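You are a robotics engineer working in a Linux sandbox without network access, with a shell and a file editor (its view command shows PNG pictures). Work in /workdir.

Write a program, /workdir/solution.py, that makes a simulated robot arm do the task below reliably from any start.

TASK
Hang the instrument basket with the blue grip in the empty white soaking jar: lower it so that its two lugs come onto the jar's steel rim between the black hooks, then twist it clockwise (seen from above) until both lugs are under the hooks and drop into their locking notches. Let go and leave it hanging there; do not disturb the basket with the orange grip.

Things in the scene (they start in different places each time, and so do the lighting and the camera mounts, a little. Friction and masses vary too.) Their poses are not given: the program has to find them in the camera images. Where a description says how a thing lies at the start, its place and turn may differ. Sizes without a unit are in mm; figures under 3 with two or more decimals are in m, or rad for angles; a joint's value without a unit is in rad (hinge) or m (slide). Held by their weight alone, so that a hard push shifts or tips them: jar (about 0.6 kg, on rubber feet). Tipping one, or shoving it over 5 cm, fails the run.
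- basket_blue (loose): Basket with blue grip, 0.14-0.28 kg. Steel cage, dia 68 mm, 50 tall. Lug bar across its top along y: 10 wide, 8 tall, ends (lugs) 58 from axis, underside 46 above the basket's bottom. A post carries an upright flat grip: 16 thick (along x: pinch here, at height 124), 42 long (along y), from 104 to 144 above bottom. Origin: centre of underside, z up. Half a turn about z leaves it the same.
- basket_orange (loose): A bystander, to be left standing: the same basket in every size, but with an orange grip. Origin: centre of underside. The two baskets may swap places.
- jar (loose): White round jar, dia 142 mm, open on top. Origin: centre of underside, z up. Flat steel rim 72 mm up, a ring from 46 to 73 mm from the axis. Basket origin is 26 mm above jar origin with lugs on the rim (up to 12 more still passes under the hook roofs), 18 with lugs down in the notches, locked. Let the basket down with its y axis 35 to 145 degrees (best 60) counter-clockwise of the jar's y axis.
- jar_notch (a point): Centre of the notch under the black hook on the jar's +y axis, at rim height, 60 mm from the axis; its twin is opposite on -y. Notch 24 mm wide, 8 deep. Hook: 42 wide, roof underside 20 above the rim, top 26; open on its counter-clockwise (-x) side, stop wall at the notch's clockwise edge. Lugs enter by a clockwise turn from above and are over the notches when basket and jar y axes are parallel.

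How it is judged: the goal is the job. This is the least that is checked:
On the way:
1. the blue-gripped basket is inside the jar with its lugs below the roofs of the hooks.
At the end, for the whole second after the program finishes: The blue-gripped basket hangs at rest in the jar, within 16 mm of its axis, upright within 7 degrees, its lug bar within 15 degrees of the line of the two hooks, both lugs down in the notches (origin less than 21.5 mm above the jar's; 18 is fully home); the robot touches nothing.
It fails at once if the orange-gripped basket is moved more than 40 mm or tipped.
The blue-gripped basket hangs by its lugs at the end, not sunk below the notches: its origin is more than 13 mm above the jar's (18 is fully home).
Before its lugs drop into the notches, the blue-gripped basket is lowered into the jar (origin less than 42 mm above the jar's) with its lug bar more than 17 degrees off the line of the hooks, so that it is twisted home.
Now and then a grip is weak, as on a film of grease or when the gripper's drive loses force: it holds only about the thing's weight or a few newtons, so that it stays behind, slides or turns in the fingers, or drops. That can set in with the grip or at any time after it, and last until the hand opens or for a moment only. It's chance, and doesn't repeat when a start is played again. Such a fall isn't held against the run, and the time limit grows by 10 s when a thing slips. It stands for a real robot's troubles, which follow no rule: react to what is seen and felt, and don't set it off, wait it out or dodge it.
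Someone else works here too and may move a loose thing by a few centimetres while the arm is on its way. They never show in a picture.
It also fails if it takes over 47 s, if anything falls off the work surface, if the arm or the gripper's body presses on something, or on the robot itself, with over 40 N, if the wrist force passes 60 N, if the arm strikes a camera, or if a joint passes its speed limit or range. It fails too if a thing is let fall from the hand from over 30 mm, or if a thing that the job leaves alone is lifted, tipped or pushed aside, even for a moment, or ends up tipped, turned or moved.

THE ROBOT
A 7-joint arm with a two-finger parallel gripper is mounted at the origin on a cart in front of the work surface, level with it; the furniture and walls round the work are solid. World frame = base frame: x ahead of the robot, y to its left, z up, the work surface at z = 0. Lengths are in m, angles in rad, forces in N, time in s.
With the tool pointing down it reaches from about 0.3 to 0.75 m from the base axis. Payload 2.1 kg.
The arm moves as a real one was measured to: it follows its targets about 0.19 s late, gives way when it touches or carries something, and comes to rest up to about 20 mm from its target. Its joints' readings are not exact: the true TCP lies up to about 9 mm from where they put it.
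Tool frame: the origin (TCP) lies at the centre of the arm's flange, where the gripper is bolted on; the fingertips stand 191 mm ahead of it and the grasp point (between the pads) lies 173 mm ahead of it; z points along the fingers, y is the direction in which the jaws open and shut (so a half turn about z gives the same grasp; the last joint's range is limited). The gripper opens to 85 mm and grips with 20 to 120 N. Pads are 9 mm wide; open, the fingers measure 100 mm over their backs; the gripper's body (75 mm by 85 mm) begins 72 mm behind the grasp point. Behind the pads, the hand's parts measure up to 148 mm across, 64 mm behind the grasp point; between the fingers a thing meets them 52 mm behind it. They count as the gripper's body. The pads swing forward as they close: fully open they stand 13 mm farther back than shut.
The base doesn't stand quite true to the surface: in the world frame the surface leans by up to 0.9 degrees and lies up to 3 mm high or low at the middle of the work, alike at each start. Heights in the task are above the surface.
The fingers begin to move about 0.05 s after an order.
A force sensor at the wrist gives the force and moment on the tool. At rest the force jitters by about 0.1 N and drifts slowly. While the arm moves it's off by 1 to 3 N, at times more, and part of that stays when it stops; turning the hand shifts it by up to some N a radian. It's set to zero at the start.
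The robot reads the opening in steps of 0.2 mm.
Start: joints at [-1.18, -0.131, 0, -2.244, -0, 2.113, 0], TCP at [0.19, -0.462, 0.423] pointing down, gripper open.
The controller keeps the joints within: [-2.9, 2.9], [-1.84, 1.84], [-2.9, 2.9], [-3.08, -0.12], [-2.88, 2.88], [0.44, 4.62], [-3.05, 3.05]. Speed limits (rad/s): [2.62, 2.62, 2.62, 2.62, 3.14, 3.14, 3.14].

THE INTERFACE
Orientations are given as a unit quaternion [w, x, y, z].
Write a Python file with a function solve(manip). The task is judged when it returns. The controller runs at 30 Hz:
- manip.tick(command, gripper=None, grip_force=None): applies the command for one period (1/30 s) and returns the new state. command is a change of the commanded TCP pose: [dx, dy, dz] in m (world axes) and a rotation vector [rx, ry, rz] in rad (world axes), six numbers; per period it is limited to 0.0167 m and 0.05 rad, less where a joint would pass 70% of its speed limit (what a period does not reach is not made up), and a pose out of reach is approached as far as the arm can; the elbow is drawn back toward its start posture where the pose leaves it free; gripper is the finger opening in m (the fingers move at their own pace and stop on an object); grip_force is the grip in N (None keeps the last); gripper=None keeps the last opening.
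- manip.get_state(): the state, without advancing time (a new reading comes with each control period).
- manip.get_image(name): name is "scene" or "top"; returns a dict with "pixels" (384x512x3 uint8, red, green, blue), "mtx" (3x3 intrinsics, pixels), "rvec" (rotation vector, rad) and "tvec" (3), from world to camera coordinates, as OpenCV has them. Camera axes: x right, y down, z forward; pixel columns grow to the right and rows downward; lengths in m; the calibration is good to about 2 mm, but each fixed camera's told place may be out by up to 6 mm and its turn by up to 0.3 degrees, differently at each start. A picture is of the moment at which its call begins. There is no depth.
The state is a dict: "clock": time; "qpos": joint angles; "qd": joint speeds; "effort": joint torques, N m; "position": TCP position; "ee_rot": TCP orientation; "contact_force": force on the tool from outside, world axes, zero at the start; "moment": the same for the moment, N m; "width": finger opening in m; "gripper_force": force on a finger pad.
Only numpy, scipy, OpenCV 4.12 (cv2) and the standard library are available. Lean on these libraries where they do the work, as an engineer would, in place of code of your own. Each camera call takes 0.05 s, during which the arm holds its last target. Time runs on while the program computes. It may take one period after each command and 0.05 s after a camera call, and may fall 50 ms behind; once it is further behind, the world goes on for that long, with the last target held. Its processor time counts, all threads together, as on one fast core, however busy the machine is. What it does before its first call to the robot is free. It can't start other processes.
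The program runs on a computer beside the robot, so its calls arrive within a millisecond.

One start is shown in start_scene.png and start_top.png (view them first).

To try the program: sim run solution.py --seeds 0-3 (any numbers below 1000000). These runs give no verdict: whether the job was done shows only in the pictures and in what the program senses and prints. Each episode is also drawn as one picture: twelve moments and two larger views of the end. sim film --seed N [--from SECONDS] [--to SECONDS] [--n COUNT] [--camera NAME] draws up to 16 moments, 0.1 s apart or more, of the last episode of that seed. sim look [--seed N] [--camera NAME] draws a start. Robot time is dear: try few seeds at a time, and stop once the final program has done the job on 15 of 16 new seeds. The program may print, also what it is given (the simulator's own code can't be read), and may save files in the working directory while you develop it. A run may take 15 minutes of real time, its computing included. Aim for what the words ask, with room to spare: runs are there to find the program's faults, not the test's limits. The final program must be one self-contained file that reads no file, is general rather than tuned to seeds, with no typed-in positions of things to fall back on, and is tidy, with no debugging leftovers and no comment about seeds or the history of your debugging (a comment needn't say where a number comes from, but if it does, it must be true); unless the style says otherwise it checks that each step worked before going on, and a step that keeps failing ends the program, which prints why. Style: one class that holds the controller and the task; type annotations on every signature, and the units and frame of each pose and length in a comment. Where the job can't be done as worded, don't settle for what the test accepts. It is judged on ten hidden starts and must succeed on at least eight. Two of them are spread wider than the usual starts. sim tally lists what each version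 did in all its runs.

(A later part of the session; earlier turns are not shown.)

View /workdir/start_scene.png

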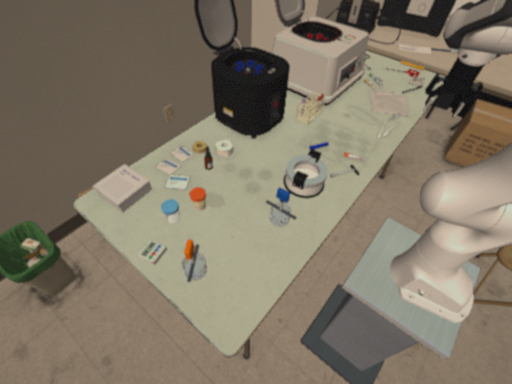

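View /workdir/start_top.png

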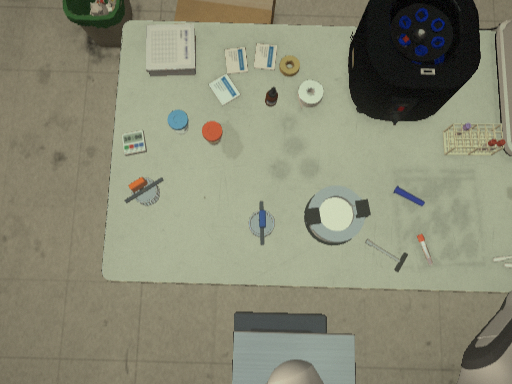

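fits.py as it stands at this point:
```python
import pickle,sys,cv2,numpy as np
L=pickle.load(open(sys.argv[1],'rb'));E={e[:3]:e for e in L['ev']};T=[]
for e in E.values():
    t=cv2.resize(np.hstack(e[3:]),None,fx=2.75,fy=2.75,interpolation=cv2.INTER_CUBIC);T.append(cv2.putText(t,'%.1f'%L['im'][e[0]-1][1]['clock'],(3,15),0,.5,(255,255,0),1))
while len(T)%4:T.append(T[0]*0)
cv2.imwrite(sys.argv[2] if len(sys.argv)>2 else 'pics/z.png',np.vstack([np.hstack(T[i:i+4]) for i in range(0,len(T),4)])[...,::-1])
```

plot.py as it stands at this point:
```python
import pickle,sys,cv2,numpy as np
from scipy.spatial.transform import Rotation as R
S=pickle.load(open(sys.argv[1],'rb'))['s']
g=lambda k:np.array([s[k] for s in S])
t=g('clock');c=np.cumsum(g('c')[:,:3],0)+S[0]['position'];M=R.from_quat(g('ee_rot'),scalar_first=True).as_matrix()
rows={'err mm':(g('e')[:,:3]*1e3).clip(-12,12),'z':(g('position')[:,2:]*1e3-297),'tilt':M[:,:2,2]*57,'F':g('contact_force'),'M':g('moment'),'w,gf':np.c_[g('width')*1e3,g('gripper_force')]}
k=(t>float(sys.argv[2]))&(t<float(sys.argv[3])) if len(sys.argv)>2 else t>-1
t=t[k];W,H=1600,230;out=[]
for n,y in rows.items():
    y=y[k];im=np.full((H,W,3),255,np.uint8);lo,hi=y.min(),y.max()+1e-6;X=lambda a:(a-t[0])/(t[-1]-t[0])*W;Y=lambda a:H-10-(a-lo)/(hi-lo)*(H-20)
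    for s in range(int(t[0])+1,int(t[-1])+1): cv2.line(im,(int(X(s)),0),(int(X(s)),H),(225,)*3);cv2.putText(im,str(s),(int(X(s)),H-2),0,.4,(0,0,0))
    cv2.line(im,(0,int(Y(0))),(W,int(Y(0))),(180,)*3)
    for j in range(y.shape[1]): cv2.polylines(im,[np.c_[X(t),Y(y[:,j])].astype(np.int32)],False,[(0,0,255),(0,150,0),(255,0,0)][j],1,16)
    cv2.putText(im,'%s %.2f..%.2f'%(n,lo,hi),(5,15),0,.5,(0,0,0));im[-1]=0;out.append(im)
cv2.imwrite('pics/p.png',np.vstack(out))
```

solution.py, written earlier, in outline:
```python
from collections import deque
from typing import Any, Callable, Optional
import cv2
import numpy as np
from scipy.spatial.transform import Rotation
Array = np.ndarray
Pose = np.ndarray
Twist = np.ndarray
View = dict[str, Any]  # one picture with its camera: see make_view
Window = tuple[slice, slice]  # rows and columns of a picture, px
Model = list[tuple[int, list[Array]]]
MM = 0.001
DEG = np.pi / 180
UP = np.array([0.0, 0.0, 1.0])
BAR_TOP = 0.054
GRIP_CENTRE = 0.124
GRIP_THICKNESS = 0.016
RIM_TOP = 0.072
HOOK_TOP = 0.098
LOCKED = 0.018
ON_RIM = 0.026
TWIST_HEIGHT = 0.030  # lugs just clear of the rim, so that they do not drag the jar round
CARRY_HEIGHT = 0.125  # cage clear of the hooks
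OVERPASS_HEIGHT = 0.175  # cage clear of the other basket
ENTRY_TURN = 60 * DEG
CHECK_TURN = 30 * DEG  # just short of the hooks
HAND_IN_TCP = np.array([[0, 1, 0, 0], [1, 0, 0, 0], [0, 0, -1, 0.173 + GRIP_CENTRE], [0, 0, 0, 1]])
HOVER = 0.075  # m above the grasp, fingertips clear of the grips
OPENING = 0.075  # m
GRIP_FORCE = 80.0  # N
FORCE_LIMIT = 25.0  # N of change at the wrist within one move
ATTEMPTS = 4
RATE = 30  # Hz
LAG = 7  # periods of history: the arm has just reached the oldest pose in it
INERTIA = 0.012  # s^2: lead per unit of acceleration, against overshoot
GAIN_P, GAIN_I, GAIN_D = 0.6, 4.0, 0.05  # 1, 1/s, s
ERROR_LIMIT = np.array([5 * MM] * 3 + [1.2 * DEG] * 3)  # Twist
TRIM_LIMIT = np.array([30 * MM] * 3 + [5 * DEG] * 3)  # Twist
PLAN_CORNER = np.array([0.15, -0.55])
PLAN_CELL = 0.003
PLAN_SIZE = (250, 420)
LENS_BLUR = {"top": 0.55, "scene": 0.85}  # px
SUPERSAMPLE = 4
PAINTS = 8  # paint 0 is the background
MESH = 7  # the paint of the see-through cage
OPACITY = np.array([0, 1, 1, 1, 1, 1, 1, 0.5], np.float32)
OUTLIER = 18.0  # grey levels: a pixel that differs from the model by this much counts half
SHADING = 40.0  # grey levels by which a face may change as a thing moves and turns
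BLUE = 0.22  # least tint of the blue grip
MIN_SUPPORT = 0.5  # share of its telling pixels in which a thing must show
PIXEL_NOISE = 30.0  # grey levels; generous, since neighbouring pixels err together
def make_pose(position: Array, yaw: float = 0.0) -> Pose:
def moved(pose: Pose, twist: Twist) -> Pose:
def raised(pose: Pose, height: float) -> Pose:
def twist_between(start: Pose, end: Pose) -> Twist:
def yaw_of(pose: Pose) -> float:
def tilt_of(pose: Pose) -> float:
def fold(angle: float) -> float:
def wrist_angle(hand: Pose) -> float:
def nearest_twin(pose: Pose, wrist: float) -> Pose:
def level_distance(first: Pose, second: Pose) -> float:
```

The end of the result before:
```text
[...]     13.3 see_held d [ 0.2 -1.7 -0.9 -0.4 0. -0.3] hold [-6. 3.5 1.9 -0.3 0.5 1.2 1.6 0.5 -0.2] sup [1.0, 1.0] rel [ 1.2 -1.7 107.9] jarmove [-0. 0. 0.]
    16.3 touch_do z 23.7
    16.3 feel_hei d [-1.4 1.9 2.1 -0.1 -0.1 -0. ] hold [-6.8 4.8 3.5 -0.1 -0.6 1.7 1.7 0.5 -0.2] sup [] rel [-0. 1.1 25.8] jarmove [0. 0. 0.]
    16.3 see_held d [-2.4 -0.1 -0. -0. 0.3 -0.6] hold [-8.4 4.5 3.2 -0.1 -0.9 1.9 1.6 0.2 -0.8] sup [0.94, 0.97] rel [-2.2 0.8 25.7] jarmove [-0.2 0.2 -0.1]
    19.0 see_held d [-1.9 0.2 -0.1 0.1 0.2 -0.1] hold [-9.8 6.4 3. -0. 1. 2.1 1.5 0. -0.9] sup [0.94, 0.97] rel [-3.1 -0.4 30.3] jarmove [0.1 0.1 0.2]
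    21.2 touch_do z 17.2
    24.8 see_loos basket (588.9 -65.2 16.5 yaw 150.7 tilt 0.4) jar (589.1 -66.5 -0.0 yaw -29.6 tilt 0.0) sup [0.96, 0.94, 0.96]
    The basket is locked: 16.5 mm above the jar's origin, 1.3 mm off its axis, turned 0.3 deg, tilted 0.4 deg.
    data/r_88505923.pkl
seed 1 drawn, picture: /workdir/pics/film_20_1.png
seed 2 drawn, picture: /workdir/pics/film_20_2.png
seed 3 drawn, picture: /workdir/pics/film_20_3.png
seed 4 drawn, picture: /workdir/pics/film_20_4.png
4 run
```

```bash
cd /workdir; python3 fits.py data/r_88527359.pkl; python3 plot.py data/r_88528275.pkl 0 30; python3 fits.py data/r_88528275.pkl pics/z2.png
```

View /workdir/pics/z.png

View /workdir/pics/z2.png

View /workdir/pics/p.png

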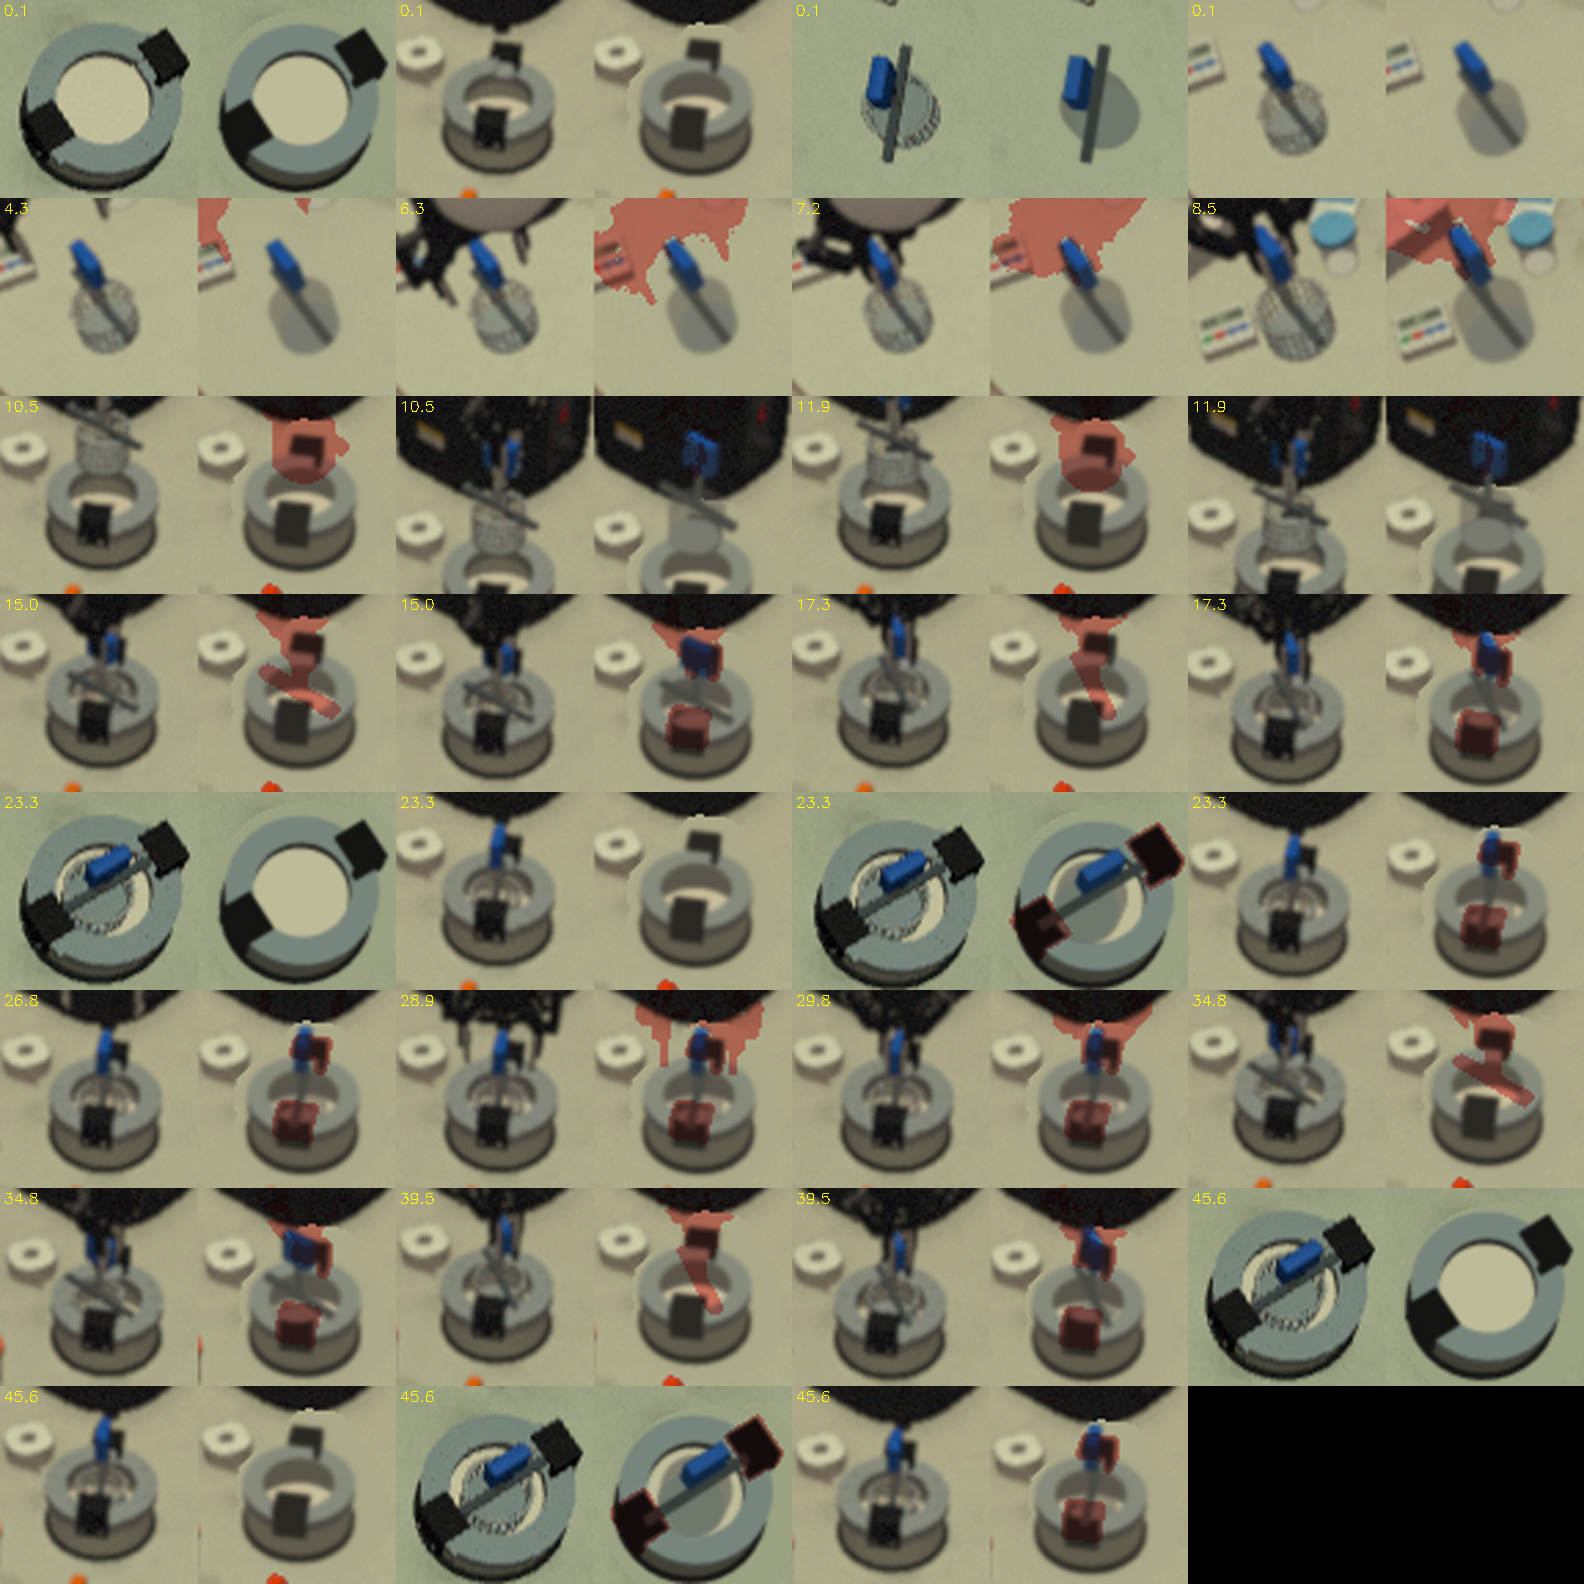

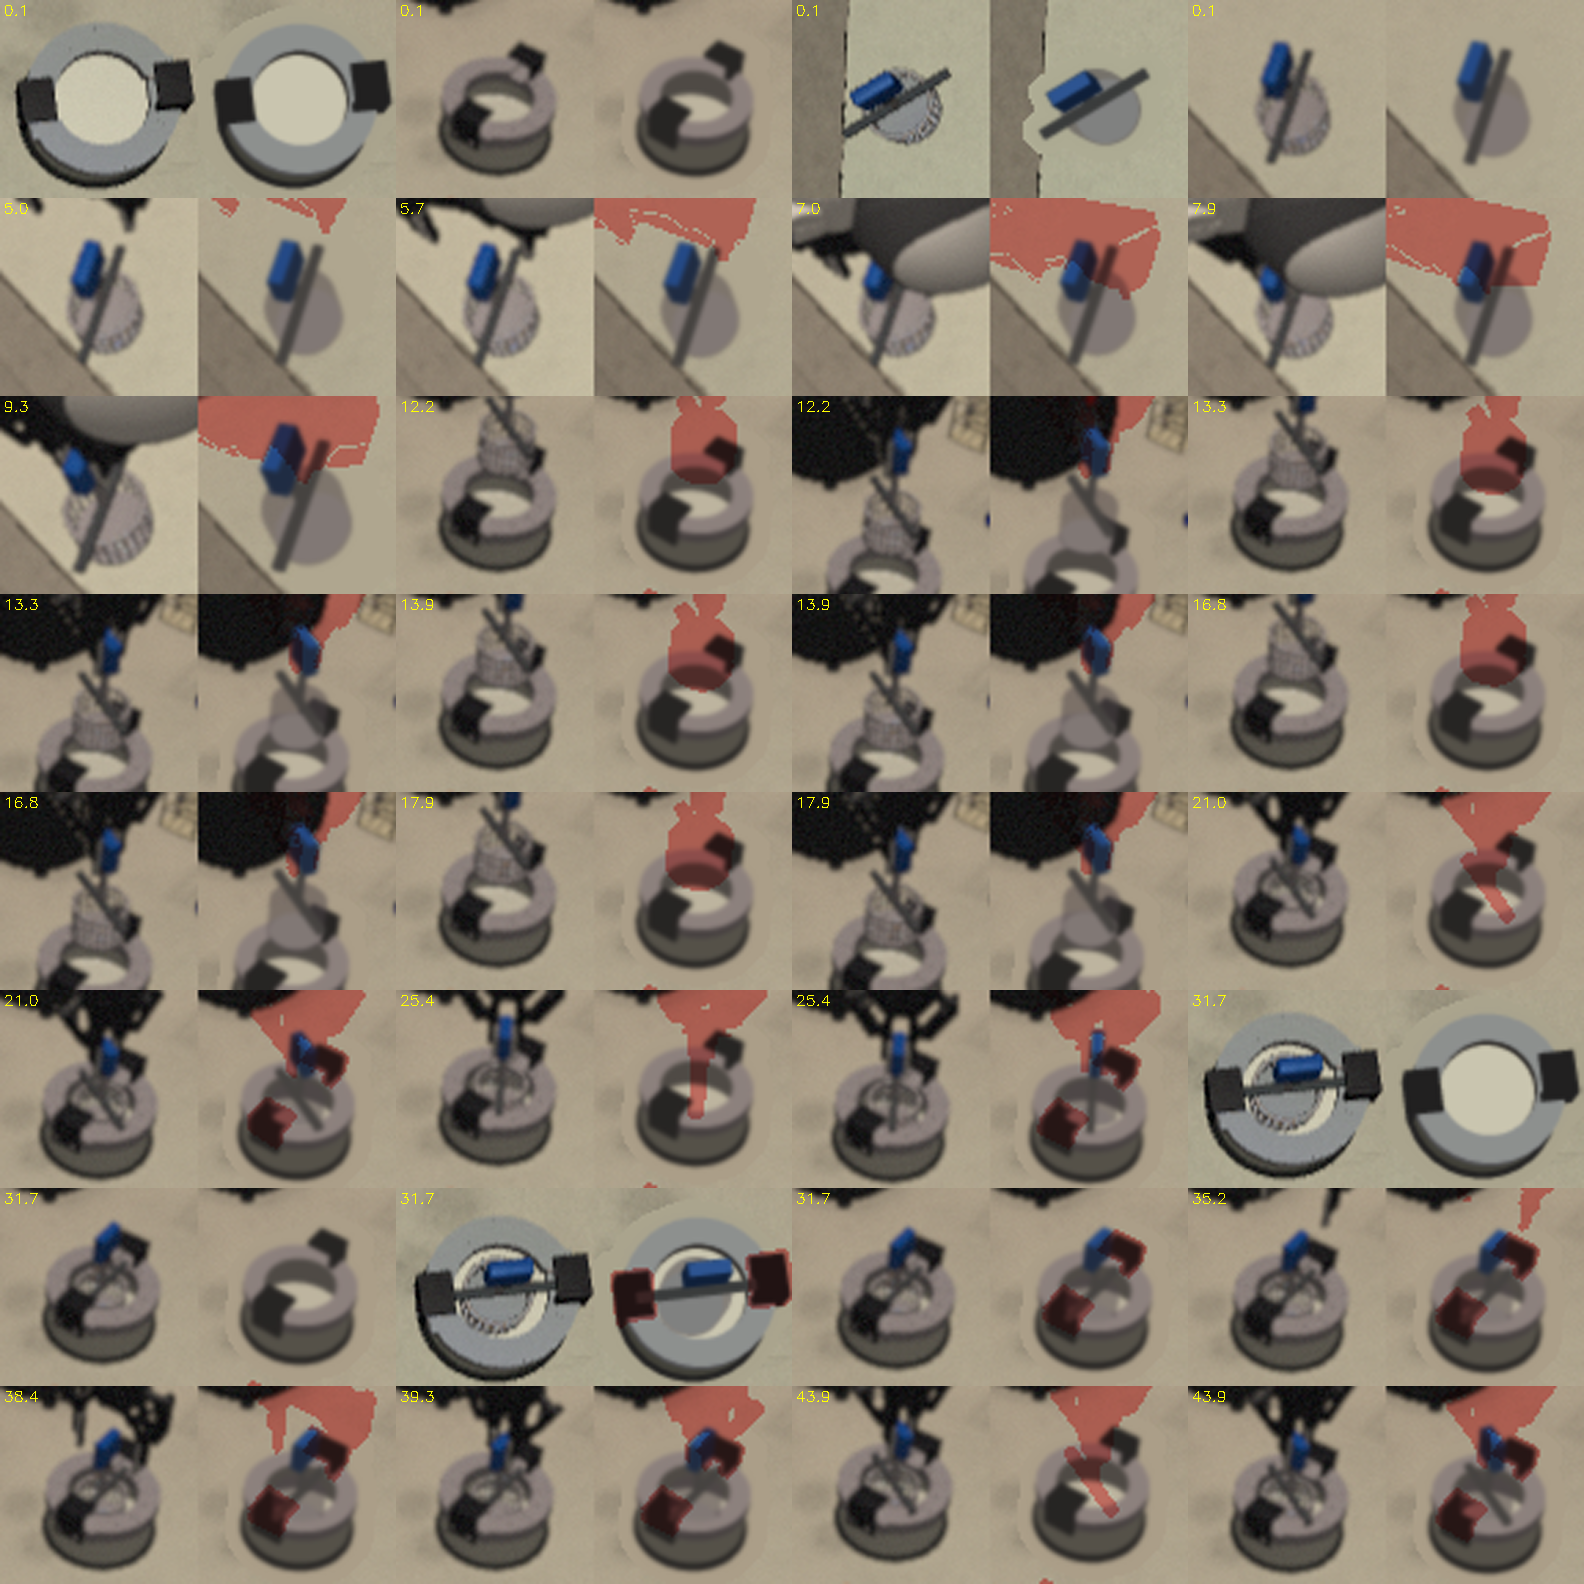

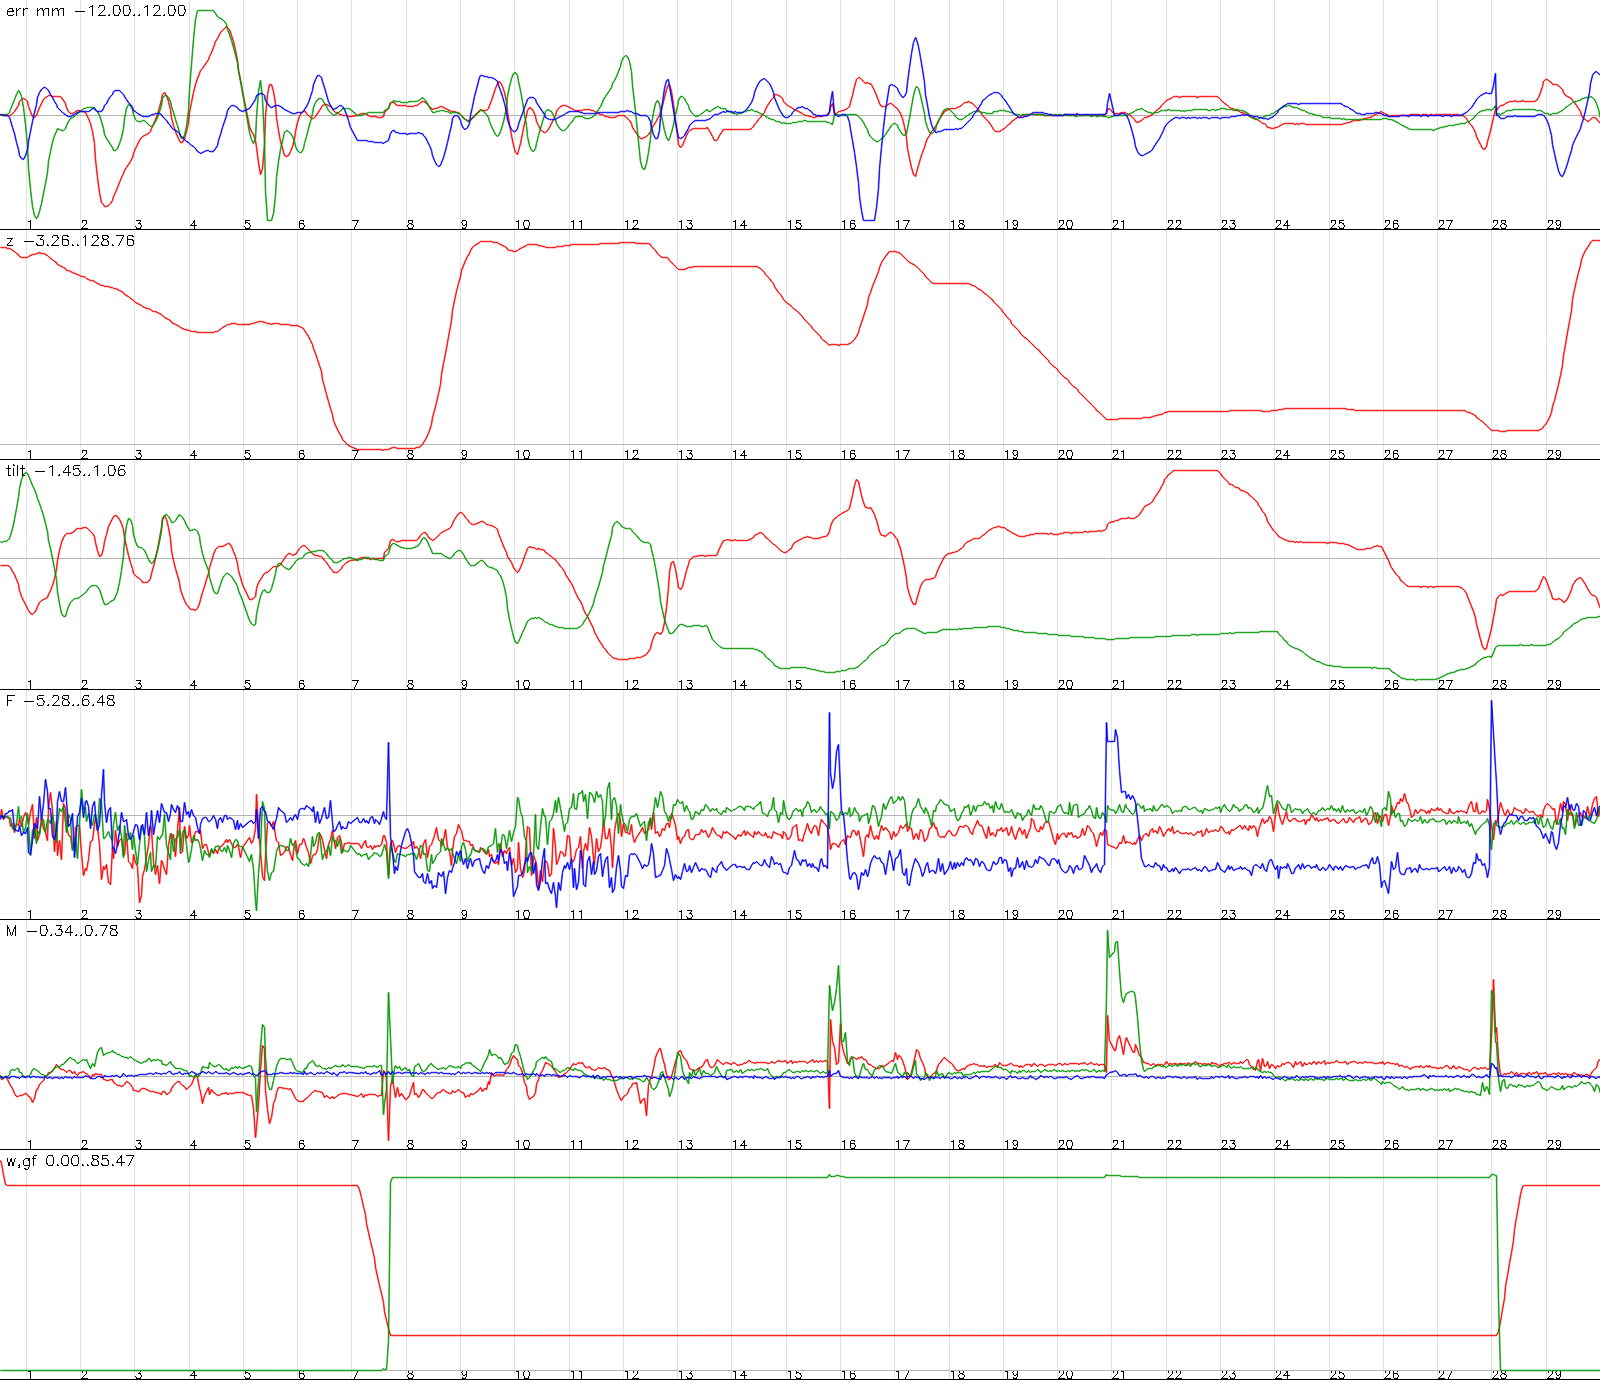

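```bash
cd /workdir; cat > t3.py <<'E'
import pickle,glob
from solution import *
T=[]
for f in sorted(glob.glob('data/r_88*')):
    L=pickle.load(open(f,'rb'));I=L['im']
    k=[i for i,x in enumerate(I) if x[1]['width']<.02];e=[i for i,x in enumerate(I) if x[0]=='top'][1];row=[]
    print(f,[np.median((x[2]['pixels'][::4,::4]+1.)/(I[1][2]['pixels'][::4,::4]+1.),axis=(0,1)).round(2).tolist() for x in (I[2],I[k[0]],I[k[2]],I[e+1])])
    a,b=I[k[0]][2]['pixels'][...,1].astype(float),cv2.blur(I[1][2]['pixels'][...,1],(3,3));print([round(np.median(a[abs(b-float(v))<3])/v,2) for v in (25,50,80,110,140,160)])
    for i,j in((k[1],k[1]),(k[2],k[2]),(k[-1],k[-1]),(e+1,k[-1]),(e,k[-1])):
        n,s,im=I[i];c=project(make_view(n,im),I[j][1]['position'][None]-[0,0,.225])[0]
        row.append(cv2.resize(cv2.getRectSubPix(im['pixels'],(57,57),tuple(np.round(c))),None,fx=6,fy=6,interpolation=cv2.INTER_LANCZOS4))
    T.append(np.hstack(row))
cv2.imwrite('pics/z.png',cv2.convertScaleAbs(np.vstack(T[:5]),alpha=1.4)[...,::-1])
E
python3 t3.py
```

View /workdir/pics/z.png

```text
data/r_88250333.pkl [[0.99, 0.99, 1.0], [1.0, 1.0, 1.0], [0.99, 0.99, 0.99], [1.0, 1.0, 1.0]]
[np.float64(1.28), np.float64(1.04), np.float64(1.01), np.float64(1.0), np.float64(1.0), np.float64(1.01)]
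data/r_88252189.pkl [[1.04, 1.04, 1.04], [1.05, 1.05, 1.05], [1.0, 1.0, 1.0], [1.0, 1.0, 1.0]]
[np.float64(6.8), np.float64(1.05), np.float64(1.08), np.float64(1.07), np.float64(0.97), np.float64(1.04)]
data/r_88505923.pkl [[1.02, 1.02, 1.02], [1.02, 1.02, 1.02], [1.0, 1.0, 1.0], [1.0, 1.0, 1.0]]
[np.float64(1.16), np.float64(1.06), np.float64(1.01), np.float64(1.03), np.float64(1.01), np.float64(1.03)]
data/r_88527359.pkl [[1.02, 1.02, 1.02], [1.03, 1.03, 1.03], [0.99, 0.99, 0.99], [1.0, 1.0, 1.0]]
[np.float64(1.04), np.float64(1.04), np.float64(1.05), np.float64(1.03), np.float64(1.02), np.float64(1.02)]
data/r_88528275.pkl [[1.09, 1.09, 1.09], [1.09, 1.09, 1.09], [1.0, 1.0, 1.0], [0.99, 1.0, 1.0]]
[np.float64(1.12), np.float64(1.06), np.float64(1.09), np.float64(1.09), np.float64(1.11), np.float64(1.07)]
data/r_88536356.pkl [[0.98, 0.98, 0.98], [0.98, 0.98, 0.98], [1.02, 1.02, 1.02], [1.0, 1.0, 1.0]]
[np.float64(1.08), np.float64(0.98), np.float64(1.02), np.float64(0.99), np.float64(0.99), np.float64(0.98)]
```

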